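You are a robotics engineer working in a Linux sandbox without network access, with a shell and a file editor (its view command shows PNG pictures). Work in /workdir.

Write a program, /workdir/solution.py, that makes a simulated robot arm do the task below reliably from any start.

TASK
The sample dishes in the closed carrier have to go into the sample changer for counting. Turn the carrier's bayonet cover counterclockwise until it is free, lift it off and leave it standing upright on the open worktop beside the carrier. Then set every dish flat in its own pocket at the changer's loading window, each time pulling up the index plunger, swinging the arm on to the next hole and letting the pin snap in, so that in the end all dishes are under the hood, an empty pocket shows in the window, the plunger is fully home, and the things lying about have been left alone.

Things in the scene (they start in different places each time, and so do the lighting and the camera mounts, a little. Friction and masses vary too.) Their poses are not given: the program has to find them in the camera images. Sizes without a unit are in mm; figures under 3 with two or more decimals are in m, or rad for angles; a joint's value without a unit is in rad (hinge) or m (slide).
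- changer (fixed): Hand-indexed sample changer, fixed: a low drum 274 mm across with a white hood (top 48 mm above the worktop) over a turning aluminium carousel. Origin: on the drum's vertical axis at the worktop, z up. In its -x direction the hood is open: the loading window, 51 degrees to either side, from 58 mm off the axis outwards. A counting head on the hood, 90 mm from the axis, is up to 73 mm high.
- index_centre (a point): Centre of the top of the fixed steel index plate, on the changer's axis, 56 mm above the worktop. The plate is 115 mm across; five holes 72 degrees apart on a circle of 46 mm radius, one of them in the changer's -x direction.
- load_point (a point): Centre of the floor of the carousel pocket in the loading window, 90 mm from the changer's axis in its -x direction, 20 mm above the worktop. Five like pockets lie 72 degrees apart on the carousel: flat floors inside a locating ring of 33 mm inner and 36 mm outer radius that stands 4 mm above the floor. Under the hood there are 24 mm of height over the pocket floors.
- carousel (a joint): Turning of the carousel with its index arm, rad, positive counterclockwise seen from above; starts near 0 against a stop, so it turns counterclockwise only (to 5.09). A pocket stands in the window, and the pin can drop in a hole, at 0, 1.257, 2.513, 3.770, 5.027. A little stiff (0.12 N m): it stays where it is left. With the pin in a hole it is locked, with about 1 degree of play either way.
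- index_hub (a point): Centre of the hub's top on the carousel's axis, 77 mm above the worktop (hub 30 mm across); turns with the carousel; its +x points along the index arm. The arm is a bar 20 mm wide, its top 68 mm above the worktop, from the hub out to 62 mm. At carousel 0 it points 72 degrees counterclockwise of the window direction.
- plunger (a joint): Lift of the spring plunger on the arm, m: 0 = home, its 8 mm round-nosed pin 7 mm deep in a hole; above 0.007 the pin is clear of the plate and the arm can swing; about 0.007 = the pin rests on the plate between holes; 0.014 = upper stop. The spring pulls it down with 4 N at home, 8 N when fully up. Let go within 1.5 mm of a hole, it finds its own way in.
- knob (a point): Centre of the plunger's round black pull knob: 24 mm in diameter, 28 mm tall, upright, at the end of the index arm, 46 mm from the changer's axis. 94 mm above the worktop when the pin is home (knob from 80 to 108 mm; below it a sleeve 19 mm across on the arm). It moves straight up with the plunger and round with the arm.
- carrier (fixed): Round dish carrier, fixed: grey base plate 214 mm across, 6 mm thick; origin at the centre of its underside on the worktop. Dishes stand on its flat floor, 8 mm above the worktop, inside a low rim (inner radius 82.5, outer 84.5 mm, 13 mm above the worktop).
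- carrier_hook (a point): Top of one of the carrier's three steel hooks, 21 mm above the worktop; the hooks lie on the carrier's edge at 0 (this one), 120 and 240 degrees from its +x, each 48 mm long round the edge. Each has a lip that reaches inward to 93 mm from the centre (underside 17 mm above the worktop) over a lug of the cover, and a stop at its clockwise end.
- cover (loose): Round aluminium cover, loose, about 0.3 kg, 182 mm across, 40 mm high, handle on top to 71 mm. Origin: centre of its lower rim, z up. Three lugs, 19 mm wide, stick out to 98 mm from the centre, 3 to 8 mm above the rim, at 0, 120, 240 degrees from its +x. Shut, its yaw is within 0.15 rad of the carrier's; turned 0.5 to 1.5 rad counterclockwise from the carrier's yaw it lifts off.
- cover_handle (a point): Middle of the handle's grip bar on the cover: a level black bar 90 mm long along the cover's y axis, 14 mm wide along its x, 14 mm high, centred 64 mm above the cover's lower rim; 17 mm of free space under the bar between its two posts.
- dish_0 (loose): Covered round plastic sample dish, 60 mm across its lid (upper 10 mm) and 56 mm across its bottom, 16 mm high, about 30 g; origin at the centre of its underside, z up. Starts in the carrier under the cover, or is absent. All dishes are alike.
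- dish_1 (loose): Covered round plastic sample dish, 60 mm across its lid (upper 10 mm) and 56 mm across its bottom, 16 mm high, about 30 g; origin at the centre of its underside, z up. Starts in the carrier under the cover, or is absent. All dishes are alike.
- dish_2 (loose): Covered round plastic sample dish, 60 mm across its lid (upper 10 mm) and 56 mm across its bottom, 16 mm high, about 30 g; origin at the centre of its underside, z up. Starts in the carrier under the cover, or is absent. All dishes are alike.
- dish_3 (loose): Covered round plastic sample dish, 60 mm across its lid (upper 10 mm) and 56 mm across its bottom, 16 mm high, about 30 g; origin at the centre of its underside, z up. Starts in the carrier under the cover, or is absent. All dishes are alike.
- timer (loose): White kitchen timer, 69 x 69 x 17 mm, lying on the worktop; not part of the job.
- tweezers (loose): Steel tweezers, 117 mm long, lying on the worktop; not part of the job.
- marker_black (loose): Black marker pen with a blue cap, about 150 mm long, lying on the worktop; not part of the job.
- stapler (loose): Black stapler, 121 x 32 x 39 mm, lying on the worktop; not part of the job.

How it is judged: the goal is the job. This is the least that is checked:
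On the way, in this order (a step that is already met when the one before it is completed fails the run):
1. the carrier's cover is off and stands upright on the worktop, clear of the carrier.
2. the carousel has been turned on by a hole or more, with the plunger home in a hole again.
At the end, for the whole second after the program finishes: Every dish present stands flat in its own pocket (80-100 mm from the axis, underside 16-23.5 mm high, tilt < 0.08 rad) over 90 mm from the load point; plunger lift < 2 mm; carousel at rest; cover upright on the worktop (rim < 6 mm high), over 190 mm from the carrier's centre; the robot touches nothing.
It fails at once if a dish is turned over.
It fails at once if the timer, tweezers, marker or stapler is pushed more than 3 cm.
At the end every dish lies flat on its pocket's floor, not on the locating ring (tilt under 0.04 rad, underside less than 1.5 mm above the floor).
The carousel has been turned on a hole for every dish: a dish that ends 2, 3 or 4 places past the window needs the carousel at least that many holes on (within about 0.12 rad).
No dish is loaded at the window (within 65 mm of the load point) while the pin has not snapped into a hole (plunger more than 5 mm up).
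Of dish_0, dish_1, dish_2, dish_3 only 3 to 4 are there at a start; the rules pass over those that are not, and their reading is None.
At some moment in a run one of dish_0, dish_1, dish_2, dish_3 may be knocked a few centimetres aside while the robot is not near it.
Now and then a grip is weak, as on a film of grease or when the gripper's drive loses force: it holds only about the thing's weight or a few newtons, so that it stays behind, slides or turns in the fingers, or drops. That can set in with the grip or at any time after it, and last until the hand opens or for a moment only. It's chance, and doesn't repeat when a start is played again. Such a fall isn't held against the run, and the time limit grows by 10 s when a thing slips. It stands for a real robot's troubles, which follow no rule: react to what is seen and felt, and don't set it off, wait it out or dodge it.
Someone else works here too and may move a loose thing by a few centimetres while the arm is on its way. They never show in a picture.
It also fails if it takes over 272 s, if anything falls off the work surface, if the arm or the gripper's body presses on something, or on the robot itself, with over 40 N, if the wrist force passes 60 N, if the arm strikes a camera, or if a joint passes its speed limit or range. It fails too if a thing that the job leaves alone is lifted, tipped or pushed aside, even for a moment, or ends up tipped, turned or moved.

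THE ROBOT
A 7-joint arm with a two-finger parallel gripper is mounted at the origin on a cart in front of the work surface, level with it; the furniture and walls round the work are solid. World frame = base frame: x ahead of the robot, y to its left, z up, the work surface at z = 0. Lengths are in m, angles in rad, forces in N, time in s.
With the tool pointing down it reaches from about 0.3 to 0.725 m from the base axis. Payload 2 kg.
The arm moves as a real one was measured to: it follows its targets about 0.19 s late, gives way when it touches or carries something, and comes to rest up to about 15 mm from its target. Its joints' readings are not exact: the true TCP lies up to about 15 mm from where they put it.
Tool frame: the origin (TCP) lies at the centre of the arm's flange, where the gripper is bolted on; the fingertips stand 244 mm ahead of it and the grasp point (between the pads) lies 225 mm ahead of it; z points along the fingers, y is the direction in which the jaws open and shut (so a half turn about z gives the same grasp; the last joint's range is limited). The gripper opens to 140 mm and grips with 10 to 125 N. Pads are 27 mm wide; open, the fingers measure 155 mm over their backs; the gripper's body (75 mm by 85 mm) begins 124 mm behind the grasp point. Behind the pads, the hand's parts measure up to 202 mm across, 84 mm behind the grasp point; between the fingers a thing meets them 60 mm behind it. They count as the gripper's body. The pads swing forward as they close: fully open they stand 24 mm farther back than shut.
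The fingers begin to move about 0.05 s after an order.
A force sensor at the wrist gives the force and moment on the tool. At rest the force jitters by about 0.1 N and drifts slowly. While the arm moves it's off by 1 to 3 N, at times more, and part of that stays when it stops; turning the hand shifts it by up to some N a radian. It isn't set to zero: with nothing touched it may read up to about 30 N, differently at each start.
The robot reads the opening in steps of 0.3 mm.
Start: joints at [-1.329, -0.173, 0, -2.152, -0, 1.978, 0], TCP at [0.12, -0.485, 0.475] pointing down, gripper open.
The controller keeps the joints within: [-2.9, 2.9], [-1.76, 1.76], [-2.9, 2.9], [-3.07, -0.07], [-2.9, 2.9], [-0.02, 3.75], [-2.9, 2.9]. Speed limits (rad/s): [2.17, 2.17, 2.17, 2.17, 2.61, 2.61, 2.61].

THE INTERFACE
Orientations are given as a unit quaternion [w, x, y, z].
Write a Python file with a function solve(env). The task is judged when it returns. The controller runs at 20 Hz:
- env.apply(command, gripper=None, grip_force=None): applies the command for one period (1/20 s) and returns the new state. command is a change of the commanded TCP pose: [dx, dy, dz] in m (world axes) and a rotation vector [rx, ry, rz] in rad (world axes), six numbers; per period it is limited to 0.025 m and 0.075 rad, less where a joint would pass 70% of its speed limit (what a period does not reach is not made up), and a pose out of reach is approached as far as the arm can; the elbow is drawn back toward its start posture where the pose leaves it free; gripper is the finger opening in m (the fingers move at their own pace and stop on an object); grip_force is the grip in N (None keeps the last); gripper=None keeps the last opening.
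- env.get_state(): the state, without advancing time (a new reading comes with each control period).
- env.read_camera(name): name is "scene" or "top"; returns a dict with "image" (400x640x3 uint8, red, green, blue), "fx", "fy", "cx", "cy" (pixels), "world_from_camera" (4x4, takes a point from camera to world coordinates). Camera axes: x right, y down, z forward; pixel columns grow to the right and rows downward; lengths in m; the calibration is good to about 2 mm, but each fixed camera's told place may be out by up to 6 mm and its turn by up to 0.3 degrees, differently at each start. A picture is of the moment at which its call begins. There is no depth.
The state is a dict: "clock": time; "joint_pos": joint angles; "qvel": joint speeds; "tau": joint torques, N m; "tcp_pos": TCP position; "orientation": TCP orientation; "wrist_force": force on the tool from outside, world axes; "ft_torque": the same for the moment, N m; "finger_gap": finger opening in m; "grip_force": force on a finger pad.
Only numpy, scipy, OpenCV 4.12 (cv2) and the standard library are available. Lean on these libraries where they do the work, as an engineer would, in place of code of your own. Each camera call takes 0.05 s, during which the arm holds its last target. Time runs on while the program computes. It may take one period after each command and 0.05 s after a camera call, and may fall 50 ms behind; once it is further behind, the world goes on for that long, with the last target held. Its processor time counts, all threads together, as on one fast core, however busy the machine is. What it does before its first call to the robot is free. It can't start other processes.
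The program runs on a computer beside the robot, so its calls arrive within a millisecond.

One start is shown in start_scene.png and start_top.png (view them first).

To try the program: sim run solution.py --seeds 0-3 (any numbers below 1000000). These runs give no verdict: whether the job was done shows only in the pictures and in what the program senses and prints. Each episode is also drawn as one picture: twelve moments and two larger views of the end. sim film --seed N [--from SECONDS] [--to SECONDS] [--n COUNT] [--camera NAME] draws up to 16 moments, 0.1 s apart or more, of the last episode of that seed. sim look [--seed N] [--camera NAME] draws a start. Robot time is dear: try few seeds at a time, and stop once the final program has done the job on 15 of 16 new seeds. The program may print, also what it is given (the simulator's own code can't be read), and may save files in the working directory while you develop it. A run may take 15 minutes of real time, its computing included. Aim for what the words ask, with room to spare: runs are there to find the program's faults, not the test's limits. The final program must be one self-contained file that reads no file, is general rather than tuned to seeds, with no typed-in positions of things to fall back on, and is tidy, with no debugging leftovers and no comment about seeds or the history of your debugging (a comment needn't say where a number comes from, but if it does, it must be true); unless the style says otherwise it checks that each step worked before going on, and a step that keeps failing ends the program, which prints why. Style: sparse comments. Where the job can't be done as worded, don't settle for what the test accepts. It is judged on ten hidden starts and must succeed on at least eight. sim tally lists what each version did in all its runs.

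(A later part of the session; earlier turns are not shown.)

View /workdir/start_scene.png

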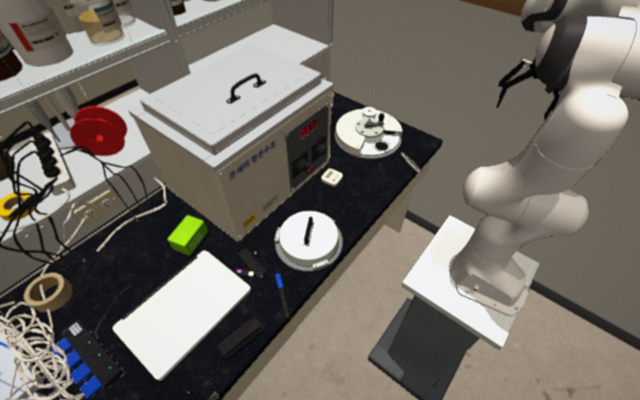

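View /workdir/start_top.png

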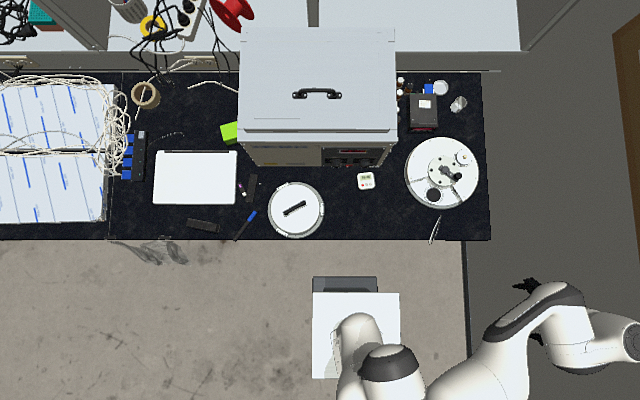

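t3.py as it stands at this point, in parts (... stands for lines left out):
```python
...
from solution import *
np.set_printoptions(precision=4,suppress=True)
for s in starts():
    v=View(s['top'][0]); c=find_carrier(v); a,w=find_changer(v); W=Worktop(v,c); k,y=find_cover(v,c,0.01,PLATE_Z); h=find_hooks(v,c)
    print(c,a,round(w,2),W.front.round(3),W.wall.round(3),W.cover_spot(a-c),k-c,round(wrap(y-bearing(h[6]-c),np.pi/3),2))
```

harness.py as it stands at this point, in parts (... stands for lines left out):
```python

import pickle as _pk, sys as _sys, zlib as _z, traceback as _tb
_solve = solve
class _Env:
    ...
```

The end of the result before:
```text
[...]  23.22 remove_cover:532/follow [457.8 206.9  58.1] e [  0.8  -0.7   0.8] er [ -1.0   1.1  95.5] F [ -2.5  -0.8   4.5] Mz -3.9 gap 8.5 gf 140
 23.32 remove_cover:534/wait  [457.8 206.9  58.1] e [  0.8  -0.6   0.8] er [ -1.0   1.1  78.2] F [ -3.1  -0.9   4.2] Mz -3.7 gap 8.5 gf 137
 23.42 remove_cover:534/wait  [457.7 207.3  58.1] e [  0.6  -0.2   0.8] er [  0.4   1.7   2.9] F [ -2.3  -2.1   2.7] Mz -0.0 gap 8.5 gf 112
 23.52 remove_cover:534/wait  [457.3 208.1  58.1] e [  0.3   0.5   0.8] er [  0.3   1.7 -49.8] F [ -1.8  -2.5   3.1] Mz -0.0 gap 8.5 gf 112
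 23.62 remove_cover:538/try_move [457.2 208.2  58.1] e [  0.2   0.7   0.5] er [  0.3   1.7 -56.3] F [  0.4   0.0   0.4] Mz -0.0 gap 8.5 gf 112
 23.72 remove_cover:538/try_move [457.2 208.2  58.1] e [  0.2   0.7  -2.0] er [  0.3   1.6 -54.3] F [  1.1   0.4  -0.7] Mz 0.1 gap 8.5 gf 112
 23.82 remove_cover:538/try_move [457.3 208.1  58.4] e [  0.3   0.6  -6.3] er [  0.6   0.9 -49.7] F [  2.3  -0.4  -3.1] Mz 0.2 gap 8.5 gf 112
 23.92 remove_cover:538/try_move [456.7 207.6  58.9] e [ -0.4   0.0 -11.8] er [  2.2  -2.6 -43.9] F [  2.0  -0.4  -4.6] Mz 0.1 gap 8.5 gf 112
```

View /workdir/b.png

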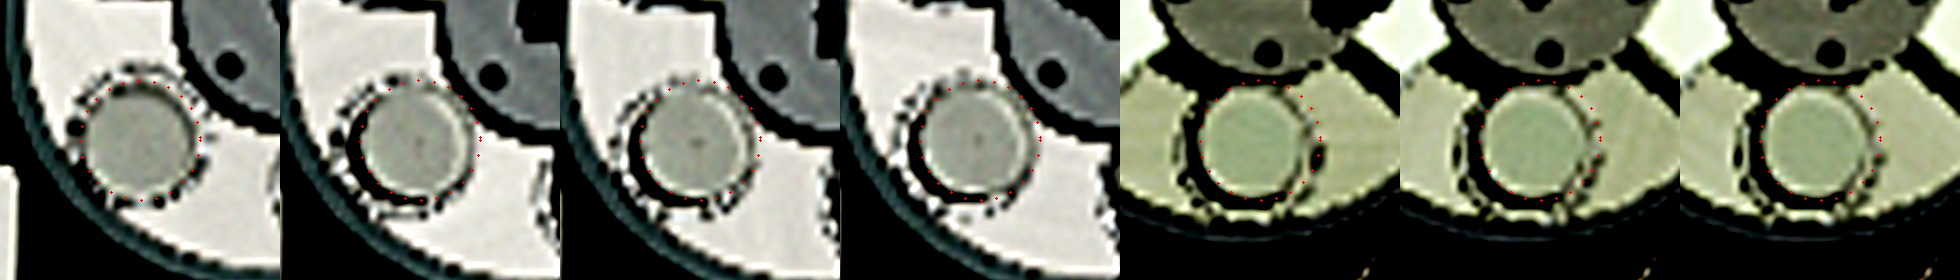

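```bash
cd /workdir; cat > solution.py <<'E'
"""Unload the dish carrier into the hand-indexed sample changer.

Things are found in the top camera's picture. The picture is tied to the arm's own
readings by feeling for the cover's handle and for the plunger's knob.
"""
from collections import deque

import cv2
import numpy as np
from scipy import ndimage
from scipy.optimize import least_squares
from scipy.spatial.transform import Rotation

DT = 0.05
TIP = 0.244
UP = np.array([0.0, 0.0, 1.0])
TRAVEL_Z = 0.13
TRIES = 5

# Arm model: link offsets (a, d, quarter turns of twist), servo stiffness, joint friction,
# and the share of each of the last steps that the arm has yet to make.
LINKS = [(0, 0.333, 0), (0, 0, -1), (0, 0.316, 1), (0.0825, 0, 1), (-0.0825, 0.384, -1), (0, 0, 1), (0.088, 0, 1)]
JOINT_STIFFNESS = np.diag([40.0, 30, 50, 25, 35, 25, 10])
FLANGE_STIFFNESS = np.diag([400.0, 400, 400, 15, 15, 15])
JOINT_FRICTION = np.array([0.72, 0.76, 0.68, 0.64, 0.72, 0.53, 0.27])
LAG_SHARES = np.array([0.1, 0.3, 0.5, 0.8, 1.0, 1.0, 1.0])
GAIN_P, GAIN_I, GAIN_CREEP = 0.3, 2.0, 6.0
TRIM_LIMIT = np.array([0.025, 0.025, 0.025, 0.08, 0.08, 0.08])

CARRIER_RADIUS, PLATE_Z, FLOOR_Z, HOOK_Z = 0.107, 0.006, 0.008, 0.021
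COVER_RADIUS, COVER_HEIGHT, BAR_Z, BAR_WIDTH, BAR_LENGTH = 0.091, 0.040, 0.064, 0.014, 0.090
COVER_GRIP_Z = 0.048  # fingertips above the rim of the held cover
COVER_FREE = 1.05  # turn from the carrier's yaw at which the cover is lifted
DISH_RADIUS, DISH_HEIGHT = 0.030, 0.016
DISH_GRIP_Z = 0.007  # fingertips above the underside of a held dish
PITCH = 2 * np.pi / 5
DRUM_RADIUS, HOOD_Z, HALF_WINDOW = 0.137, 0.048, np.radians(51)
INDEX_RADIUS, INDEX_Z = 0.058, 0.056
POCKET_ORBIT, POCKET_Z, PAD_RADIUS = 0.090, 0.020, 0.027
KNOB_ORBIT, KNOB_WIDTH, KNOB_TOP, KNOB_GRIP_Z = 0.046, 0.024, 0.108, 0.086


class Failure(Exception):
    """A step did not work."""


def unit(angle):
    return np.array([np.cos(angle), np.sin(angle)])


def level(angle):
    return np.array([np.cos(angle), np.sin(angle), 0.0])


def bearing(v):
    return np.arctan2(v[1], v[0])


def distance(a, b):
    return np.linalg.norm(np.subtract(a, b), axis=-1)


def wrap(angle, period=2 * np.pi):
    return (angle + period / 2) % period - period / 2


def circle(centre, radius, angles=np.linspace(0, 2 * np.pi, 72, endpoint=False)):
    return centre + radius * unit(angles).T


# ---------------------------------------------------------------- vision

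class View:
    """A camera picture that is sampled at world points."""

    def __init__(self, shot):
        self.shot = shot
        self.rgb = shot["image"].astype(np.float32)
        self.grey = cv2.cvtColor(self.rgb, cv2.COLOR_RGB2GRAY)
        self.rot = shot["world_from_camera"][:3, :3]
        self.eye = shot["world_from_camera"][:3, 3]

    def sample(self, xy, z, colour=False):
        q = (xy - self.eye[:2]) @ self.rot[:2] + (z - self.eye[2]) * self.rot[2]
        u = self.shot["fx"] * q[..., 0] / q[..., 2] + self.shot["cx"]
        v = self.shot["fy"] * q[..., 1] / q[..., 2] + self.shot["cy"]
        return cv2.remap(self.rgb if colour else self.grey, u.astype(np.float32), v.astype(np.float32),
                         cv2.INTER_LINEAR)

    def patch(self, centre, half, z, step, colour=False):
        """A rectified square of the plane at height z, and its pixels' positions."""
        ticks = np.arange(-round(half / step), round(half / step) + 1) * step
        xy = np.stack(np.meshgrid(ticks, ticks, indexing="ij"), -1) + centre
        return self.sample(xy, z, colour), xy

    def colour_at(self, centre, z):
        return np.median(self.patch(centre, 0.012, z, 0.002, colour=True)[0], axis=(0, 1))

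    def fit_disc(self, centre, radius, z, sign=1, reach=0.005):
        """Centre of a disc brighter (sign 1) or darker (-1) than its surroundings,
        and the share of its outline that was found."""
        rays = circle(0, 1)
        for span in (reach, 0.004):
            radii = radius + np.arange(-span - 0.001, span + 0.0011, 0.0005)
            profile = self.sample(centre + rays[:, None] * radii[:, None], z)
            slope = -sign * cv2.GaussianBlur(np.gradient(profile, axis=1), (9, 1), 2)
            edge = centre + rays * radii[slope.argmax(1), None]
            fit = least_squares(lambda p: distance(edge, p[:2]) - p[2], [*centre, radius],
                                loss="cauchy", f_scale=0.001, max_nfev=12)
            centre = fit.x[:2]
        found = (np.abs(distance(edge, centre) - radius) < 0.002) & (slope.max(1) > 0.7)
        return centre, found.mean()


def ring_mean(image, inner, outer, step):
    n = int(np.ceil(outer / step))
    r = np.hypot(*np.mgrid[-n:n + 1, -n:n + 1]) * step
    kernel = ((r >= inner) & (r <= outer)).astype(np.float32)
    return cv2.filter2D(image, -1, kernel / kernel.sum(), borderType=cv2.BORDER_REPLICATE)


def peak(score, xy):
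    return xy[np.unravel_index(score.argmax(), score.shape)]


def find_bright_disc(view, radius, z):
    """Rough centre of the bright disc of this radius within the arm's reach."""
    step = 0.004
    grey, xy = view.patch(np.zeros(2), 0.9, z, step)
    bright = (grey > 90).astype(np.float32)
    score = ring_mean(bright, 0.6 * radius, radius, step) - ring_mean(bright, radius + step, radius + 0.024, step)
    reach = distance(xy, 0)
    return peak(score * ((reach > 0.3) & (reach < 0.78) & (xy[..., 0] > 0.2)), xy)


def find_cover(view, near, reach, base):
    """The cover's centre and the direction across its handle, for a rim at height base."""
    step = 0.002
    grey, xy = view.patch(near, reach + 0.1, base + COVER_HEIGHT, step)
    bright = (grey > 0.65 * np.percentile(grey, 95)).astype(np.float32)
    score = ring_mean(bright, 0.055, 0.088, step) - ring_mean(bright, 0, 0.008, step) / 4
    centre = peak(score * (distance(xy, near) < reach), xy)
    centre, found = view.fit_disc(centre, 0.0895, base + COVER_HEIGHT)
    grey, xy = view.patch(centre, 0.06, base + BAR_Z, 0.001)
    bar = xy[(grey < 0.3 * np.percentile(grey, 80)) & (distance(xy, centre) < 0.06)]
    if found < 0.3 or not 500 < len(bar) < 2500:
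        raise Failure("the cover is not in sight")
    return centre, bearing(np.linalg.svd(bar - bar.mean(0), full_matrices=False)[2][1])


def find_carrier(view):
    rough, _ = find_cover(view, find_bright_disc(view, CARRIER_RADIUS, PLATE_Z), 0.03, PLATE_Z)
    centre, found = view.fit_disc(rough, CARRIER_RADIUS, PLATE_Z)
    if found < 0.4:
        raise Failure("the carrier is not in sight")
    return centre


def find_hooks(view, carrier):
    """The direction of one of the carrier's hooks, and points that cover all three."""
    def arcs(yaw, radii):
        angles = (yaw + np.arange(3)[:, None] * 2 * np.pi / 3 + np.linspace(-0.24, 0.24, 13)).ravel()
        return np.array([circle(carrier, r, angles) for r in radii])

    yaw = max(np.arange(0, 2 * np.pi / 3, 0.02), key=lambda a: view.sample(arcs(a, (0.097, 0.101)), HOOK_Z).mean())
    return yaw, arcs(yaw, (0.093, 0.100, 0.107)).reshape(-1, 2)


def find_changer(view):
    """The changer's axis and its window's direction, from the pocket and the four open holes."""
    rough = find_bright_disc(view, DRUM_RADIUS, 0.04)
    grey, xy = view.patch(rough, 0.13, POCKET_Z, 0.002)
    off_orbit = np.abs(distance(xy, rough) - POCKET_ORBIT) > 0.012
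    pad = peak(-ring_mean(grey, 0, 0.025, 0.002) - 1000 * off_orbit, xy)
    pad, found = view.fit_disc(pad, PAD_RADIUS, POCKET_Z, -1, 0.008)
    grey, xy = view.patch(rough, 0.08, INDEX_Z, 0.001)
    spots = ring_mean(grey, 0.006, 0.009, 0.001) - ring_mean(grey, 0, 0.004, 0.001)

    def holes(axis, window):
        return circle(axis, KNOB_ORBIT, window + PITCH * np.array([0, 2, 3, 4]))

    def response(window):
        index = (holes(pad - POCKET_ORBIT * unit(window), window) - xy[0, 0]) / 0.001
        return ndimage.map_coordinates(spots, index.T, order=1).sum()

    def misfit(p):
        miss = p[:2] + POCKET_ORBIT * unit(p[2]) - pad  # the pin's play lets the pocket stand a little aside
        return np.append(holes(p[:2], p[2]) - seen, [2 * miss @ unit(p[2]), 0.3 * miss @ unit(p[2] + np.pi / 2)])

    window = max(bearing(pad - rough) + np.arange(-0.2, 0.2, 0.005), key=response)
    axis = pad - POCKET_ORBIT * unit(window)
    seen = []
    for hole in holes(axis, window):
        near = distance(xy, hole) < 0.005
        weight = np.clip(spots[near] - 0.5 * spots[near].max(), 1e-6, None)
        seen.append(weight @ xy[near] / weight.sum())
    fit = least_squares(misfit, [*axis, window], loss="soft_l1", f_scale=0.001)
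    if found < 0.6 or np.median(np.abs(fit.fun)) > 0.001:
        raise Failure("the changer is not in sight")
    return fit.x[:2], fit.x[2]


def find_knob(view, axis, first, last):
    """The angle about the axis, between first and last, at which the black knob stands."""
    angles = np.arange(first, last, 0.01)
    spots = circle(axis, KNOB_ORBIT, angles)[:, None] + circle(0, 0.010)
    return angles[sum(view.sample(spots, z).mean(1) for z in (KNOB_GRIP_Z, KNOB_TOP)).argmin()]


def find_dishes(view, carrier):
    """Centres of the dishes on the carrier's dark floor."""
    step = 0.002
    grey, xy = view.patch(carrier, 0.12, FLOOR_Z + DISH_HEIGHT, step)
    score = ring_mean(grey, 0, 0.027, step) - ring_mean(grey, 0.032, 0.038, step)
    tops = (score == ndimage.maximum_filter(score, 15)) & (score > 30) & (distance(xy, carrier) < 0.075)
    fits = [view.fit_disc(spot, DISH_RADIUS, FLOOR_Z + DISH_HEIGHT) for spot in xy[tops]]
    return [spot for spot, found in fits if found > 0.55]


def match_dish(view, before, colour, centre, reach, base, step):
    """For each spot, how well a dish at height base explains what changed since `before` (at most 1)."""
    now, xy = view.patch(centre, reach + 0.04, base + DISH_HEIGHT, step, colour=True)
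    changed = np.minimum(distance(now, before.sample(xy, base + DISH_HEIGHT, colour=True)) / 40, 1)
    unlike = np.minimum(distance(now, colour) / 40, 1)
    n = round(0.04 / step)
    grid = np.moveaxis(np.mgrid[-n:n + 1, -n:n + 1], 0, -1) * step
    slant = (view.eye[:2] - centre) / (view.eye[2] - base)
    top = distance(grid, 0) < DISH_RADIUS
    outline = top | (distance(grid, 0.010 * slant) < DISH_RADIUS) | (distance(grid, DISH_HEIGHT * slant) < 0.028)
    score = (cv2.filter2D(changed.astype(np.float32), -1, outline / outline.sum())
             - cv2.filter2D(unlike.astype(np.float32), -1, top / outline.sum()))
    return np.where(distance(xy, centre) < reach, score, -1), xy


class Worktop:
    """The bare worktop round the carrier, its front edge and the wall behind the carrier."""
    STEP, HALF = 0.002, 0.42

    def __init__(self, view, carrier):
        self.carrier = carrier
        grey, self.xy = view.patch(carrier, self.HALF, 0.0, self.STEP)
        self.away = distance(self.xy, carrier)
        self.threshold = np.median(grey[(self.away > 0.115) & (self.away < 0.14)]) + 22
        self.bare = self.dark(view)
        x = self.xy[:, 0, 0]
        beside = np.abs(self.xy[0, :, 1] - carrier[1])
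        self.front = x[(x < carrier[0]) & (self.bare[:, beside > 0.12].mean(1) < 0.4)].max()
        behind = (x > carrier[0] + CARRIER_RADIUS + 0.006) & (self.bare[:, beside < 0.06].mean(1) < 0.5)
        self.wall = x[behind].min() if behind.any() else x[-1]
        self.off_edge = self.xy[..., 0] < self.front + 0.006

    def dark(self, view):
        return cv2.GaussianBlur(view.sample(self.xy, 0.0), (0, 0), 1) < self.threshold

    def update(self, view, hidden, radius):
        """Take in a new picture, except for the carrier and for what is hidden round a point."""
        keep = (distance(self.xy, hidden) < radius) | (self.away < CARRIER_RADIUS)
        self.bare = np.where(keep, self.bare, self.dark(view))

    def clutter(self):
        return self.xy[~self.bare & ~self.off_edge & (self.away > CARRIER_RADIUS + 0.006)]

    def cover_spot(self, side):
        """A place on the given side of the carrier: clear of things first, well on the worktop second."""
        inset = self.xy[..., 0] - self.front
        room = ndimage.distance_transform_edt(self.bare | self.off_edge) * self.STEP
        score = 2 * np.minimum(room, 0.110) + np.minimum(inset, 0.098) - 0.02 * self.away
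        allowed = ((inset > 0.05) & (room > 0.096) & (self.away > 0.212) & (self.away < 0.34)
                   & ((self.xy - self.carrier) @ side > 0))
        if not allowed.any():
            raise Failure("there is no room for the cover beside the carrier")
        return peak(np.where(allowed, score, -1), self.xy)


# ---------------------------------------------------------------- arm

def hand_down(yaw):
    """Tool pointing down, its jaws opening along the direction yaw."""
    c, s = unit(yaw)
    return Rotation.from_matrix([[-s, c, 0], [c, s, 0], [0, 0, -1]])


def easy_yaw(yaw, xy):
    """The one of two equivalent jaw directions that keeps the last joint nearer its middle."""
    middle = bearing(xy) - np.pi / 2
    return middle + wrap(yaw - middle, np.pi)


def setback(opening):
    """How far the fingertips stand behind their shut position."""
    return 0.1 * (1 - np.sqrt(1 - (opening / 0.2 - 0.049) ** 2))


def hand_extent(yaw, opening):
    """How far the knuckles or the lobe on the wrist stick out in +x."""
    knuckles = (0.065 + 0.27 * opening) * np.abs(np.cos(yaw)) + 0.02 * np.abs(np.sin(yaw))
    return np.maximum(knuckles, 0.03 + 0.062 * np.cos(yaw + np.pi / 4))


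def plan_grasp(dish, obstacles, headway, final_yaw):
    """Merit, jaw direction and opening of the grasp that leaves the most room round the fingers
    and, while the hand turns on to final_yaw, within the headway in +x."""
    best = (-np.inf, 0.0, 0.0)
    offsets = obstacles[distance(obstacles, dish) < 0.08] - dish
    for yaw in bearing(dish) - np.pi / 2 + np.arange(-2.3, 2.31, 0.06):
        along, across = np.abs(offsets @ unit(yaw)), np.abs(offsets @ unit(yaw + np.pi / 2))
        for opening in (0.068, 0.072, 0.076, 0.082):
            gaps = np.hypot(np.maximum(np.abs(along - opening / 2 - 0.004) - 0.004, 0), np.maximum(across - 0.0135, 0))
            swept = hand_extent(np.linspace(yaw, final_yaw, 8), opening) - np.linspace(0, 0.03, 8)
            room = min(gaps.min(initial=1.0), opening / 2 - DISH_RADIUS, headway - swept.max())
            best = max(best, (room - 0.0006 * abs(yaw - final_yaw), yaw, opening))
    return best


def joint_axes(joints):
    """Origins and directions of the seven joint axes."""
    frame, frames = np.eye(4), []
    for (a, d, quarter), angle in zip(LINKS, joints):
        (ca, sa), (c, s) = unit(quarter * np.pi / 2), unit(angle)
        frame = frame @ [[c, -s, 0, a], [s * ca, c * ca, -sa, -sa * d], [s * sa, c * sa, ca, ca * d], [0, 0, 0, 1]]
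        frames.append(frame)
    return np.array(frames)[:, :3, 3], np.array(frames)[:, :3, 2]


class Arm:
    """Servos the shut fingertips' position to `goal`, with the hand pointing down."""

    def __init__(self, env):
        self.env = env
        self.read(env.get_state())
        self.sent = self.state["tcp_pos"].copy(), self.rot
        self.goal, self.yaw = self.tip.copy(), bearing(self.rot.apply([0, 1, 0]))
        self.trim = np.zeros(6)
        self.recent = deque([np.zeros(4)] * len(LAG_SHARES), len(LAG_SHARES))
        self.servoed = np.eye(3)
        self.opening, self.grip = self.gap, 20.0
        self.tare()

    def read(self, state):
        self.state = state
        self.rot = Rotation.from_quat(np.roll(state["orientation"], -1))
        self.tip = state["tcp_pos"] + self.rot.apply(TIP * UP)
        self.gap = state["finger_gap"]

    def tare(self):
        self.zero, self.zero_torque = self.state["wrist_force"].copy(), self.state["ft_torque"][2]

    @property
    def force(self):
        return self.state["wrist_force"] - self.zero

    @property
    def torque(self):
        return self.state["ft_torque"][2] - self.zero_torque

    def friction_lead(self, twist):
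        """How far the target has to lead to overcome the joints' friction at this tip twist."""
        origins, axes = joint_axes(self.state["joint_pos"])
        at_tip, at_flange = (np.vstack([np.cross(axes, point - origins).T, axes.T])
                             for point in (self.tip, self.state["tcp_pos"]))
        drift = self.state["qvel"]
        speeds = drift + np.linalg.pinv(at_tip) @ (twist - at_tip @ drift)
        stiffness = at_flange.T @ FLANGE_STIFFNESS @ at_flange + JOINT_STIFFNESS
        return at_tip @ np.linalg.solve(stiffness, JOINT_FRICTION * np.tanh(speeds / 0.01))

    def step(self, shift=np.zeros(3), turn=0.0):
        self.goal, self.yaw = self.goal + shift, self.yaw + turn
        self.recent.append(np.append(shift, turn))
        owed = LAG_SHARES @ np.array(self.recent)
        error = np.concatenate([self.servoed @ (self.goal - owed[:3] - self.tip),
                                (hand_down(self.yaw - owed[3]) * self.rot.inv()).as_rotvec()])
        if np.linalg.norm(owed[:3]) < 0.0065:
            self.trim = np.clip(self.trim + GAIN_I * DT * error, -TRIM_LIMIT, TRIM_LIMIT)
        twist = np.append(shift, [0, 0, turn]) / DT + GAIN_CREEP * error
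        lead = self.trim + GAIN_P * error + self.friction_lead(twist)
        rot = Rotation.from_rotvec(lead[3:]) * hand_down(self.yaw)
        flange = self.goal + lead[:3] - rot.apply(TIP * UP)
        move, spin = flange - self.sent[0], (rot * self.sent[1].inv()).as_rotvec()
        move /= max(1, np.linalg.norm(move) / 0.024)
        spin /= max(1, np.linalg.norm(spin) / 0.072)
        self.sent = self.sent[0] + move, Rotation.from_rotvec(spin) * self.sent[1]
        self.read(self.env.apply(np.concatenate([move, spin]), self.opening, self.grip))

    def wait(self, seconds):
        for _ in range(round(seconds / DT)):
            self.step()

    def settle(self, tolerance=0.0012, seconds=1.2):
        calm = 0
        for _ in range(round(seconds / DT)):
            calm = calm + 1 if distance(self.goal, self.tip) < tolerance else 0
            if calm == 3:
                return
            self.step()

    def relax(self):
        self.goal = self.tip.copy()
        self.recent.extend(np.zeros((len(LAG_SHARES), 4)))

    def follow(self, path, seconds, limit):
        """Run along path(0..1) -> (position, yaw); False if a force over the limit cuts it short."""
        n = max(round(seconds / DT), 1)
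        loaded = self.gripping()
        over = 0
        for u in (1 - np.cos(np.pi * np.arange(1, n + 1) / n)) / 2:
            position, yaw = path(u)
            self.step(position - self.goal, yaw - self.yaw)
            if loaded and not self.gripping():
                raise Failure("it slipped out of the fingers")
            over = over + 1 if np.linalg.norm(self.force) > limit else 0
            if over == 2:
                self.relax()
                return False
        return True

    def try_move(self, target, yaw=None, speed=0.22, limit=20.0, bow=0.0):
        """A straight move, or one that bows toward -x; False if something is in the way."""
        start, yaw0 = self.goal.copy(), self.yaw
        turn = 0.0 if yaw is None else yaw - yaw0
        wrist = abs(turn - bearing(target) + bearing(start))
        length = distance(target, start)
        seconds = max(length / speed, max(abs(turn), wrist) / 0.8, 3.2 * np.sqrt(length), 0.3)
        return self.follow(lambda u: (start + u * (target - start) - [4 * bow * u * (1 - u), 0, 0], yaw0 + u * turn),
                           seconds, limit)

    def move(self, target, yaw=None, speed=0.22, bow=0.0):
        self.tare()
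        if not self.try_move(target, yaw, speed, bow=bow):
            raise Failure("the hand ran into something")

    def lower(self, target, speed):
        """A careful move; False if it meets something."""
        self.tare()
        return self.try_move(target, speed=speed, limit=5.5)

    def rise(self, z):
        if self.goal[2] < z:
            self.move([*self.goal[:2], z])

    def probe(self, direction, reach, force=3.5, speed=0.02):
        """Creep along direction until something pushes back; returns the tip there, or None."""
        over = 0
        for _ in range(round(reach / speed / DT)):
            self.step(direction * speed * DT)
            over = over + 1 if -self.force @ direction > force else 0
            if over == 2:
                self.relax()
                return self.tip.copy()
        return None

    def open(self, opening):
        self.opening = opening
        for _ in range(20):
            self.step()
            if abs(self.gap - opening) < 0.002:
                return

    def close(self, width, grip, yielding=False):
        """Shut the jaws, and tell if they hold a thing this wide. A yielding hand is drawn sideways by it."""
        self.tare()
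        self.grip, self.opening = grip, self.gap
        if yielding:
            self.servoed = np.eye(3) - np.outer(level(self.yaw), level(self.yaw))
        while self.opening > width - 0.012:
            self.opening = max(self.opening - 0.005, 0.0)
            self.step()
        self.opening = 0.0
        self.wait(0.3)
        self.goal += (np.eye(3) - self.servoed) @ (self.tip - self.goal)
        self.servoed = np.eye(3)
        return width - 0.007 < self.gap < width + 0.004

    def gripping(self):
        return self.opening == 0 and self.gap > 0.004

    def feel_middle(self):
        """Push the held thing to both ends of its play along the jaws, and stay at the middle."""
        jaws = level(self.yaw)
        ends = [self.probe(sign * jaws, 0.03, 5.0, 0.025) for sign in (1, -1)]
        if any(end is None for end in ends) or abs(jaws @ (ends[0] - ends[1])) > 0.009:
            raise Failure("the held thing gives way")
        self.goal += jaws * (jaws @ (np.mean(ends, axis=0) - self.goal))
        self.settle(0.001, 0.5)


# ---------------------------------------------------------------- job

class Job:
    """Positions are kept as the top camera sees them, and turned into arm readings by `at`."""

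    def __init__(self, env):
        self.env = env
        self.arm = Arm(env)
        view = self.look()
        self.carrier = find_carrier(view)
        hook_yaw, self.hooks = find_hooks(view, self.carrier)
        self.axis, self.window = find_changer(view)
        self.load_point = self.axis + POCKET_ORBIT * unit(self.window)
        self.load_yaw = easy_yaw(self.window + np.pi / 2, self.load_point)
        self.worktop = Worktop(view, self.carrier)
        self.cover, yaw = find_cover(view, self.carrier, 0.01, PLATE_Z)
        self.cover_yaw = easy_yaw(yaw + COVER_FREE / 2, self.carrier) - COVER_FREE / 2
        self.free_yaw = self.cover_yaw + COVER_FREE - np.clip(wrap(yaw - hook_yaw, np.pi / 3), -0.15, 0.15)
        self.anchors = []
        self.overview = None  # the whole worktop once the cover is off
        self.empty_window = self.pocket = None  # picture and centre of the pocket that is to be filled
        self.dish_colour = None
        self.waiting = 0
        self.holes_done = 0

    def run(self):
        self.stand_back()
        self.until("feeling for the cover", self.feel_cover)
        self.until("taking the cover off", self.remove_cover)
        dishes = find_dishes(self.overview, self.carrier)
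        if not dishes:
            raise Failure("no dish shows in the carrier")
        self.waiting = len(dishes)
        self.dish_colour = self.overview.colour_at(dishes[0], FLOOR_Z + DISH_HEIGHT)
        self.until("feeling for the knob", self.feel_knob)
        self.until("finding the pocket", self.note_empty_pocket)
        while self.waiting and self.holes_done < 4:
            self.until("loading a dish", self.load_dish)
            self.waiting -= 1
            self.until("indexing", self.index)
            self.holes_done += 1
            self.waiting = max(self.waiting, len(find_dishes(self.empty_window, self.carrier)))
        self.until("taking the cover off", self.remove_cover)
        print(f"Done: {self.holes_done} dishes loaded in {self.arm.state['clock']:.0f} s")

    def until(self, name, step):
        """Repeat a step, which begins by looking at how things stand, until it has worked."""
        for _ in range(TRIES):
            try:
                return step()
            except Failure as failure:
                print(f"{self.arm.state['clock']:.0f} s, {name}: {failure}")
                self.let_go()
        raise Failure(f"{name} failed {TRIES} times")

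    def let_go(self):
        """Put down whatever is in the hand, and back off upward."""
        arm = self.arm
        arm.relax()
        if arm.gripping():
            arm.wait(0.3)
            arm.tare()
            arm.probe(-UP, 0.1, 4.0, 0.03)
        arm.open(min(max(arm.opening, arm.gap + 0.014, 0.04), 0.14))
        arm.rise(self.at(self.seen_at(arm.tip), TRAVEL_Z)[2])

    def look(self, camera="top"):
        return View(self.env.read_camera(camera))

    def stand_back(self):
        """Look from between carrier and changer, where the arm hides neither."""
        between = 0.35 * unit(bearing(0.62 * self.carrier + 0.38 * self.axis))
        if distance(self.arm.goal, self.at(between, TRAVEL_Z)) > 0.005:
            self.arm.move(self.at(between, TRAVEL_Z), np.clip(self.arm.yaw, -3.0, 0.0))
        return self.look()

    def stand_aside(self):
        """Look from beyond the changer, where the arm hides nothing on the worktop."""
        aside = 0.44 * unit(bearing(self.axis) - 0.55)
        if self.arm.goal[1] > self.carrier[1] - CARRIER_RADIUS:
            self.stand_back()
        self.arm.move(self.at(aside, TRAVEL_Z + 0.01), np.clip(self.arm.yaw, -3.6, -1.6))
        return self.look()

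    def at(self, xy, z):
        """The arm's reading at a seen point: shifted, turned and scaled to match the anchors."""
        point = np.array([*xy, z])
        if not self.anchors:
            return point
        seen, offset = self.anchors[0]
        if len(self.anchors) == 1:
            return point + offset
        share = complex(*(xy - seen)) / complex(*(self.anchors[1][0] - seen))
        change = self.anchors[1][1] - offset
        shift = share * complex(*change[:2])
        return point + offset + [shift.real, shift.imag, share.real * change[2]]

    def seen_at(self, tip):
        return 2 * tip[:2] - self.at(tip[:2], 0)[:2]

    # ------------------------------------------------------------ cover

    def touch_cover_top(self, above):
        """Come down astride the handle from a height, and return the arm's reading of the cover's top."""
        arm = self.arm
        arm.opening = 0.08
        arm.move(self.at(self.cover, TRAVEL_Z), self.cover_yaw)
        arm.lower(self.at(self.cover, above), 0.07)
        touch = arm.probe(-UP, above - COVER_HEIGHT + 0.03)
        if touch is None:
            raise Failure("the cover's top is not where it was seen")
        return touch[2] + setback(0.08)

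    def feel_cover(self):
        """Anchor the arm to the shut cover: its top for height, its handle for position."""
        arm = self.arm
        top = PLATE_Z + COVER_HEIGHT
        felt = self.touch_cover_top(top + 0.016)
        if abs(felt - top) > 0.018:
            raise Failure("the fingers landed on the handle")
        arm.move([*arm.goal[:2], felt + 0.010])
        if not arm.close(BAR_WIDTH, 40, yielding=True):
            raise Failure("the handle is not between the fingers")
        arm.feel_middle()
        arm.open(0.135)
        arm.move([*arm.goal[:2], felt + 0.001], easy_yaw(self.cover_yaw + np.pi / 2, self.carrier))
        arm.settle(0.002)
        if not arm.close(BAR_LENGTH, 40, yielding=True):
            raise Failure("the handle's ends are not between the fingers")
        arm.feel_middle()
        offset = np.append(arm.goal[:2] - self.carrier, felt - top)
        arm.open(0.12)
        arm.move([*arm.goal[:2], felt + 0.006], self.cover_yaw)
        self.anchors = [(self.carrier, offset)]

    def see_cover(self):
        """Find the cover anew; True if it stands on the worktop clear of the carrier."""
        self.overview = self.stand_aside()
        self.cover, yaw = find_cover(self.overview, self.cover, 0.3, 0.0)
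        self.worktop.update(self.overview, self.cover, COVER_RADIUS + 0.016)
        self.cover_yaw = easy_yaw(yaw, self.cover)
        if distance(self.cover, self.carrier) < 0.008:
            self.cover_yaw = self.free_yaw + wrap(yaw - self.free_yaw + 0.4, np.pi) - 0.4
        return distance(self.cover, self.carrier) > 0.202

    def remove_cover(self):
        arm = self.arm
        base = PLATE_Z
        if distance(arm.goal, self.at(self.carrier, PLATE_Z + COVER_GRIP_Z)) > 0.02:
            if self.see_cover() and self.cover_is_level:
                return
            base = self.touch_cover_top(COVER_HEIGHT + 0.03) - self.at(self.cover, COVER_HEIGHT)[2]
        self.cover_is_level = False
        seated = distance(self.cover, self.carrier) < 0.008 and base < PLATE_Z + 0.004
        centre = self.carrier if seated else self.cover
        arm.move(self.at(centre, base + COVER_GRIP_Z))
        arm.open(0.05)
        arm.settle()
        if not arm.close(BAR_WIDTH, 90, yielding=True):
            raise Failure("the handle is not between the fingers")
        if seated:
            self.turn_cover()
            self.worktop.update(self.look(), self.carrier, 0.17)
        self.carry_cover(centre, self.worktop.cover_spot(self.axis - self.carrier), max(0.04, base + 0.025))
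        if not self.see_cover():
            raise Failure("the cover is not clear of the carrier")

    def turn_cover(self):
        arm = self.arm
        centre, yaw = self.at(self.carrier, PLATE_Z + COVER_GRIP_Z), arm.yaw
        if not arm.follow(lambda u: (centre, yaw + u * (self.free_yaw - yaw)), 2.2, 25.0):
            raise Failure("the cover does not turn")
        arm.wait(0.3)
        while abs(arm.torque) > 1.2:  # the bayonet has stiff spots
            if arm.yaw > self.free_yaw + 0.3:
                raise Failure("the cover sticks")
            arm.step(turn=0.015)

    def carry_cover(self, start, spot, height):
        arm = self.arm
        arm.tare()
        if not arm.try_move(self.at(start, height + COVER_GRIP_Z), speed=0.04, limit=18.0):
            raise Failure("the cover does not lift off")
        arm.settle(0.004, 0.5)
        arm.move(self.at(spot, height + COVER_GRIP_Z), speed=0.15)
        arm.settle(0.002)
        arm.lower(self.at(spot, COVER_GRIP_Z + 0.006), 0.05)
        touch = arm.probe(-UP, 0.03, 5.5)
        if touch is None or not arm.gripping() or touch[2] - self.at(spot, COVER_GRIP_Z)[2] > 0.004:
            raise Failure("the cover did not come down flat on the worktop")
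        arm.open(0.05)
        arm.rise(self.at(spot, TRAVEL_Z)[2])
        self.cover_is_level = True

    # ------------------------------------------------------------ changer

    def knob(self, angle):
        return self.axis + KNOB_ORBIT * unit(angle)

    def feel_knob(self):
        """Anchor the arm to the locked plunger's knob."""
        arm = self.arm
        knob = self.knob(self.window + PITCH)
        yaw = bearing(knob) - 0.75 * np.pi
        arm.opening = 0.075
        arm.move(self.at(knob, TRAVEL_Z), yaw)
        if not arm.lower(self.at(knob, KNOB_GRIP_Z + 0.002), 0.06):
            raise Failure("a finger landed on something beside the knob")
        for attempt in range(4):
            arm.move(arm.goal, yaw + attempt % 2 * np.pi / 2)
            arm.settle(0.0015)
            before = arm.goal.copy()
            held = arm.close(KNOB_WIDTH, 30, yielding=True)
            arm.feel_middle()
            arm.open(0.065)
            if held and attempt and distance(arm.goal, before) < 0.009:
                break
        else:
            raise Failure("the knob is not between the fingers")
        felt = arm.goal[:2].copy()
        arm.move([*felt, self.at(knob, KNOB_TOP + 0.014)[2]])
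        arm.settle(0.003)
        arm.open(0.0)
        arm.tare()
        touch = arm.probe(-UP, 0.035)
        if touch is None:
            raise Failure("the knob's top is not there")
        arm.rise(touch[2] + TRAVEL_Z - KNOB_TOP)
        self.anchors[1:] = [(knob, np.append(felt - knob, touch[2] - KNOB_TOP))]

    def note_empty_pocket(self):
        """An empty pocket must stand in the window so exactly that the pin can only be in its hole."""
        view = self.stand_back()
        pad, found = view.fit_disc(self.load_point, PAD_RADIUS, POCKET_Z, -1)
        if found < 0.75 or self.window_is_filled(view) or distance(pad, self.load_point) > 0.0027:
            raise Failure("no empty pocket stands at the load point")
        self.empty_window, self.pocket = view, pad

    def window_is_filled(self, view):
        return view.colour_at(self.load_point, POCKET_Z).mean() > 0.5 * self.dish_colour.mean()

    def index(self):
        arm = self.arm
        end = self.window + PITCH * (self.holes_done + 2)
        start = find_knob(self.stand_back(), self.axis, end - PITCH - 0.15, end + 0.3)
        if abs(start - end + PITCH) < 0.08:
            start = end - PITCH
        across = easy_yaw(end - PITCH / 2 + np.pi / 2, self.axis) - (end - PITCH / 2)
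        arm.opening = 0.05
        arm.move(self.at(self.knob(start), TRAVEL_Z), start + across)
        if not arm.lower(self.at(self.knob(start), KNOB_GRIP_Z), 0.07):
            raise Failure("a finger landed on something beside the knob")
        arm.settle(0.0015, 0.8)
        if not arm.close(KNOB_WIDTH, 50, yielding=True):
            raise Failure("the knob is not between the fingers")
        gripped = arm.tip[2]
        top = arm.probe(UP, 0.035, 10.5, 0.025)
        if top is None or top[2] - gripped > 0.019:
            raise Failure("the knob slipped")
        lift = top[2] - self.at(self.knob(start), 0.0)[2] - 0.0015

        def arc(u):
            angle = start + u * (end - start)
            return self.at(self.knob(angle), lift), angle + across

        if not arm.follow(arc, 0.8 + 1.3 * abs(end - start), 18.0):
            raise Failure("the index arm does not swing")
        arm.settle(0.001, 0.7)
        arm.probe(-UP, 0.012, 2.0, 0.025)
        arm.open(0.05)
        arm.rise(self.at(self.knob(end), TRAVEL_Z)[2])
        self.note_empty_pocket()
        if abs(find_knob(self.empty_window, self.axis, end - PITCH, end + 0.5) - end) > 0.2:
            raise Failure("the index arm is not at the next hole")

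    # ------------------------------------------------------------ dishes

    def ground(self, xy):
        """Height of what a dish stands on at each of these points."""
        off_axis = distance(xy, self.axis)
        in_window = (xy - self.axis) @ unit(self.window) > off_axis * np.cos(HALF_WINDOW)
        return np.select([off_axis < INDEX_RADIUS, (off_axis < DRUM_RADIUS) & in_window, off_axis < DRUM_RADIUS,
                          distance(xy, self.cover) < COVER_RADIUS, distance(xy, self.carrier) < CARRIER_RADIUS],
                         [INDEX_Z, POCKET_Z, HOOD_Z, COVER_HEIGHT, FLOOR_Z], 0.0)

    def obstacles(self, base):
        """Outlines of the things that the fingers could hit when they grip a dish at height base."""
        spoke = np.linspace(INDEX_RADIUS, DRUM_RADIUS, 16)[:, None]
        bar = np.linspace(-BAR_LENGTH / 2, BAR_LENGTH / 2, 16)[:, None] * unit(self.cover_yaw + np.pi / 2)
        shapes = [(HOOK_Z, self.hooks), (POCKET_Z, self.worktop.clutter()),
                  (POCKET_Z, circle(self.axis, DRUM_RADIUS)), (INDEX_Z, circle(self.axis, INDEX_RADIUS)),
                  (COVER_HEIGHT, circle(self.cover, COVER_RADIUS))]
        for side in (1, -1):
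            shapes.append((HOOD_Z, self.axis + spoke * unit(self.window + side * HALF_WINDOW)))
            shapes.append((BAR_Z, self.cover + bar + side * BAR_WIDTH / 2 * unit(self.cover_yaw)))
        return np.vstack([points for top, points in shapes if top > base + 0.012])

    def dish_in_window(self, view):
        colour = view.colour_at(self.pocket, POCKET_Z + DISH_HEIGHT)
        if distance(colour, self.dish_colour) > 0.3 * np.linalg.norm(self.dish_colour):
            colour = self.dish_colour
        score, xy = match_dish(view, self.empty_window, colour, self.pocket, 0.05, POCKET_Z, 0.0007)
        return peak(score, xy) if score.max() > 0.2 else None

    def find_stray_dish(self, known):
        """Position and ground height of a dish that has got away."""
        view = self.stand_aside()
        middle = (self.carrier + self.axis) / 2
        best = (0.1, None, None)
        for base in (0.0, FLOOR_Z, POCKET_Z, COVER_HEIGHT, HOOD_Z, INDEX_Z):
            score, xy = match_dish(view, self.overview, self.dish_colour, middle, 0.48, base, 0.002)
            possible = (self.ground(xy) == base) & (xy[..., 0] > self.worktop.front) & (distance(xy, 0) < 0.72)
            for dish in known:
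                possible &= distance(xy, dish) > 0.045
            if (score * possible).max() > best[0]:
                best = ((score * possible).max(), peak(score * possible, xy), base)
        if best[1] is None:
            raise Failure("a dish is missing")
        score, xy = match_dish(view, self.overview, self.dish_colour, best[1], 0.006, best[2], 0.0007)
        return peak(score, xy), best[2]

    def load_dish(self):
        view = self.stand_back()
        if self.dish_is_seated(view):
            return
        dishes = find_dishes(view, self.carrier)
        astray = self.dish_in_window(view)
        if astray is not None:
            grip = self.pick([astray], POCKET_Z)
        elif len(dishes) < self.waiting:
            astray, base = self.find_stray_dish(dishes)
            grip = self.pick([astray], base, dishes)
        else:
            grip = self.pick(dishes, FLOOR_Z)
        self.place(*grip)
        if not self.dish_is_seated(self.stand_back()):
            raise Failure("the dish does not sit in its pocket")

    def dish_is_seated(self, view):
        dish = self.dish_in_window(view)
        if dish is not None:
            print('seen', (dish - self.pocket) @ unit(self.window), (dish - self.pocket) @ unit(self.window + np.pi / 2))
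        return dish is not None and distance(dish, self.pocket) < 0.0038

    def pick(self, dishes, base, neighbours=()):
        """Take the handiest of the dishes. Returns its underside's offset from the fingertips,
        across the jaws and upward."""
        arm = self.arm
        fixed = self.obstacles(base)
        plans = []
        for dish in dishes:
            others = [circle(other, DISH_RADIUS) for other in (*dishes, *neighbours) if other is not dish]
            headway = self.worktop.wall - 0.012 - dish[0] if distance(dish, self.axis) > DRUM_RADIUS else 1.0
            plans.append((*plan_grasp(dish, np.vstack([fixed, *others]), headway, self.load_yaw), dish))
        merit, yaw, arm.opening, dish = max(plans, key=lambda plan: plan[0])
        print('plan', dish, merit, yaw, arm.opening)
        self.look("scene")
        arm.move(self.at(dish, TRAVEL_Z - 0.02), yaw)
        self.look("scene")
        if not arm.lower(self.at(dish, base + DISH_HEIGHT + 0.010), 0.08):
            raise Failure("a finger landed on something")
        arm.settle(0.0015, 0.8)
        if not arm.lower(self.at(dish, base + DISH_GRIP_Z - setback(2 * DISH_RADIUS)), 0.025):
            raise Failure("a finger landed on something")
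        arm.settle()
        if not arm.close(2 * DISH_RADIUS, 20):
            raise Failure("no dish is between the fingers")
        offset = self.at(dish, base) - arm.tip
        arm.move(self.at(dish, 0.095 if base < COVER_HEIGHT or distance(dish, self.axis) > DRUM_RADIUS else TRAVEL_Z))
        return offset @ level(yaw + np.pi / 2), offset[2]

    def place(self, across, height):
        arm = self.arm
        offset = across * level(self.load_yaw + np.pi / 2) + height * UP
        seat = self.at(self.pocket + 0.0005 * unit(self.window), POCKET_Z) - offset
        outside = seat + 0.010 * level(self.window)  # the dish passes the index plate with room to spare
        arm.move([*outside[:2], arm.goal[2]], self.load_yaw, bow=min(0.03, 0.1 * distance(outside[:2], arm.goal[:2])))
        if not arm.lower(outside + 0.014 * UP, 0.07):
            raise Failure("the dish landed on something above the pocket")
        arm.move(seat + 0.009 * UP)
        arm.settle(0.0008)
        arm.tare()
        touch = arm.probe(-UP, 0.022, 3.0, 0.015)
        print('seat', None if touch is None else touch - seat)
        arm.open(0.074)
        arm.rise(self.at(self.pocket, TRAVEL_Z)[2])


def solve(env):
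    try:
        Job(env).run()
    except Failure as failure:
        print(f"Stopped: {failure}")
E
python3 - <<'E'
s=open('solution.py').read()
s=s.replace("        self.anchors = []\n","        self.cover_is_level = False\n        self.anchors = []\n")
open('solution.py','w').write(s)
E
sed -i 's/h=find_hooks(v,c)/h=find_hooks(v,c)[1]/' t3.py; python3 t3.py | wc -l; sed -i 's/^import pickle as _pk/np.set_printoptions(precision=4,suppress=True)\nimport pickle as _pk/' harness.py; sh go.sh 2-4
```

```text
12
seed 2: ran (126.43 s, 0.38 s of it while the program computed)
  peaks (forces smoothed over 0.04 s; joint_speed as a share of its limit): {'wrist_N': 14.44, 'joint_speed': 0.63}; upsets: ['dish_2 knocked at 53.3 s']
  printed:
    plan [0.5079 0.2021] 0.010989704280418015 -1.7521096914964773 0.082
    seat [ 0.001  -0.0003  0.0009]
    seen -0.0006905898910733476 -0.00011439231769341662
    plan [0.405  0.2086] 0.010736090205617164 -1.2951005015551003 0.082
    seat [ 0.0011 -0.0005  0.001 ]
    seen -0.0008049822087667687 0.0005761975733799584
    plan [0.4494 0.2483] 0.01050265289823898 -0.9060383225914577 0.082
    seat [ 0.0014 -0.0004  0.0008]
    seen -0.0008049822087667687 0.0005761975733799584
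    Done: 3 dishes loaded in 125 s
    log 0369
seed 3: ran (188.95 s, 0.45 s of it while the program computed)
  peaks (forces smoothed over 0.04 s; joint_speed as a share of its limit): {'wrist_N': 14.72, 'joint_speed': 0.71}; upsets: ['dish_3 knocked at 33.3 s']
  printed:
    plan [0.4188 0.1807] 0.01042764102528595 -1.1233993457082398 0.082
    seat [ 0.0011 -0.0004  0.0009]
    seen 0.004079323299579522 -0.0001382802137242549
    61 s, loading a dish: the dish does not sit in its pocket
    seen 0.004079323299579522 -0.0001382802137242549
    plan [ 0.48   -0.2277] 0.010990130217999137 -2.0937806068997724 0.082
    seat [ 0.0011 -0.0006 -0.    ]
    seen -0.0047585332307628955 0.0013624835748460547
    74 s, loading a dish: the dish does not sit in its pocket
    seen -0.0047585332307628955 0.0013624835748460547
    plan [ 0.487  -0.2333] 0.010987842590186044 -2.0975933199215935 0.082
    seat [ 0.0012 -0.0004 -0.0001]
    seen -0.0012242033611217994 -0.0006792099311833735
    plan [0.48   0.1841] 0.010380358661537893 -1.044595406128146 0.082
    seat [ 0.0011 -0.0004  0.0006]
    seen 0.002582623223488534 -0.0017691967910602017
    plan [0.5127 0.233 ] 0.010992095699560361 -2.0641571361655915 0.082
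    seat [ 0.0007 -0.0003  0.0011]
    seen 0.0038739348352327834 -0.002653795186590328
    140 s, loading a dish: the dish does not sit in its pocket
    seen 0.003261833154671908 -0.002993400152182001
    plan [ 0.4808 -0.2282] 0.010990095111227522 -2.0938391181857976 0.082
    seat [ 0.0014 -0.0009  0.0103]
    seen -0.0008805346830507943 0.005915628341262197
    152 s, loading a dish: the dish does not sit in its pocket
    seen -0.0008805346830507943 0.005915628341262197
    plan [ 0.4801 -0.238 ] 0.010984154789559511 -2.050922286164176 0.082
    158 s, loading a dish: it slipped out of the fingers
    seen 0.00020132475186743372 -0.0046914249801404215
    plan [ 0.4843 -0.2282] 0.010991776607402155 -2.09103662456141 0.082
    seat [ 0.0009 -0.0004 -0.    ]
    seen 0.00020538846434675192 0.002515514972866049
    Done: 3 dishes loaded in 187 s
    log 0111
seed 4: ran (171.02 s, 0.53 s of it while the program computed)
  peaks (forces smoothed over 0.04 s; joint_speed as a share of its limit): {'wrist_N': 16.5, 'joint_speed': 0.66}
  printed:
    plan [0.4464 0.2594] 0.007584309281883653 -3.0444679124667737 0.076
    seat [ 0.0008 -0.0003  0.0015]
    seen 0.004954195109266819 0.0009674455123243654
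    62 s, loading a dish: the dish does not sit in its pocket
    seen 0.004954195109266819 0.0009674455123243654
    plan [ 0.5219 -0.2169] 0.010995875894982157 -2.34477654057645 0.082
    seat [ 0.001 -0.     0.   ]
    seen -0.0019708810393087362 0.001988876046638729
    plan [0.4033 0.2011] 0.01055392503286661 -1.6081917703838726 0.082
    seat [ 0.0012 -0.0004  0.001 ]
    seen 0.003471535577952754 0.0014691632758165117
    plan [0.5039 0.2137] 0.010545156899965706 -3.1097218823300223 0.082
    seat [ 0.0009 -0.0003  0.0013]
    seen 0.003471535577952754 0.0014691632758165117
    plan [0.4604 0.1573] 0.01099389724022631 -2.3414787826500403 0.082
    seat [ 0.0009 -0.0004  0.0012]
    seen 0.003471535577952754 0.0014691632758165117
    Done: 4 dishes loaded in 169 s
    log 9748
seed 2 drawn, picture: /workdir/pics/film_20_2.png
seed 3 drawn, picture: /workdir/pics/film_20_3.png
seed 4 drawn, picture: /workdir/pics/film_20_4.png
3 run
```

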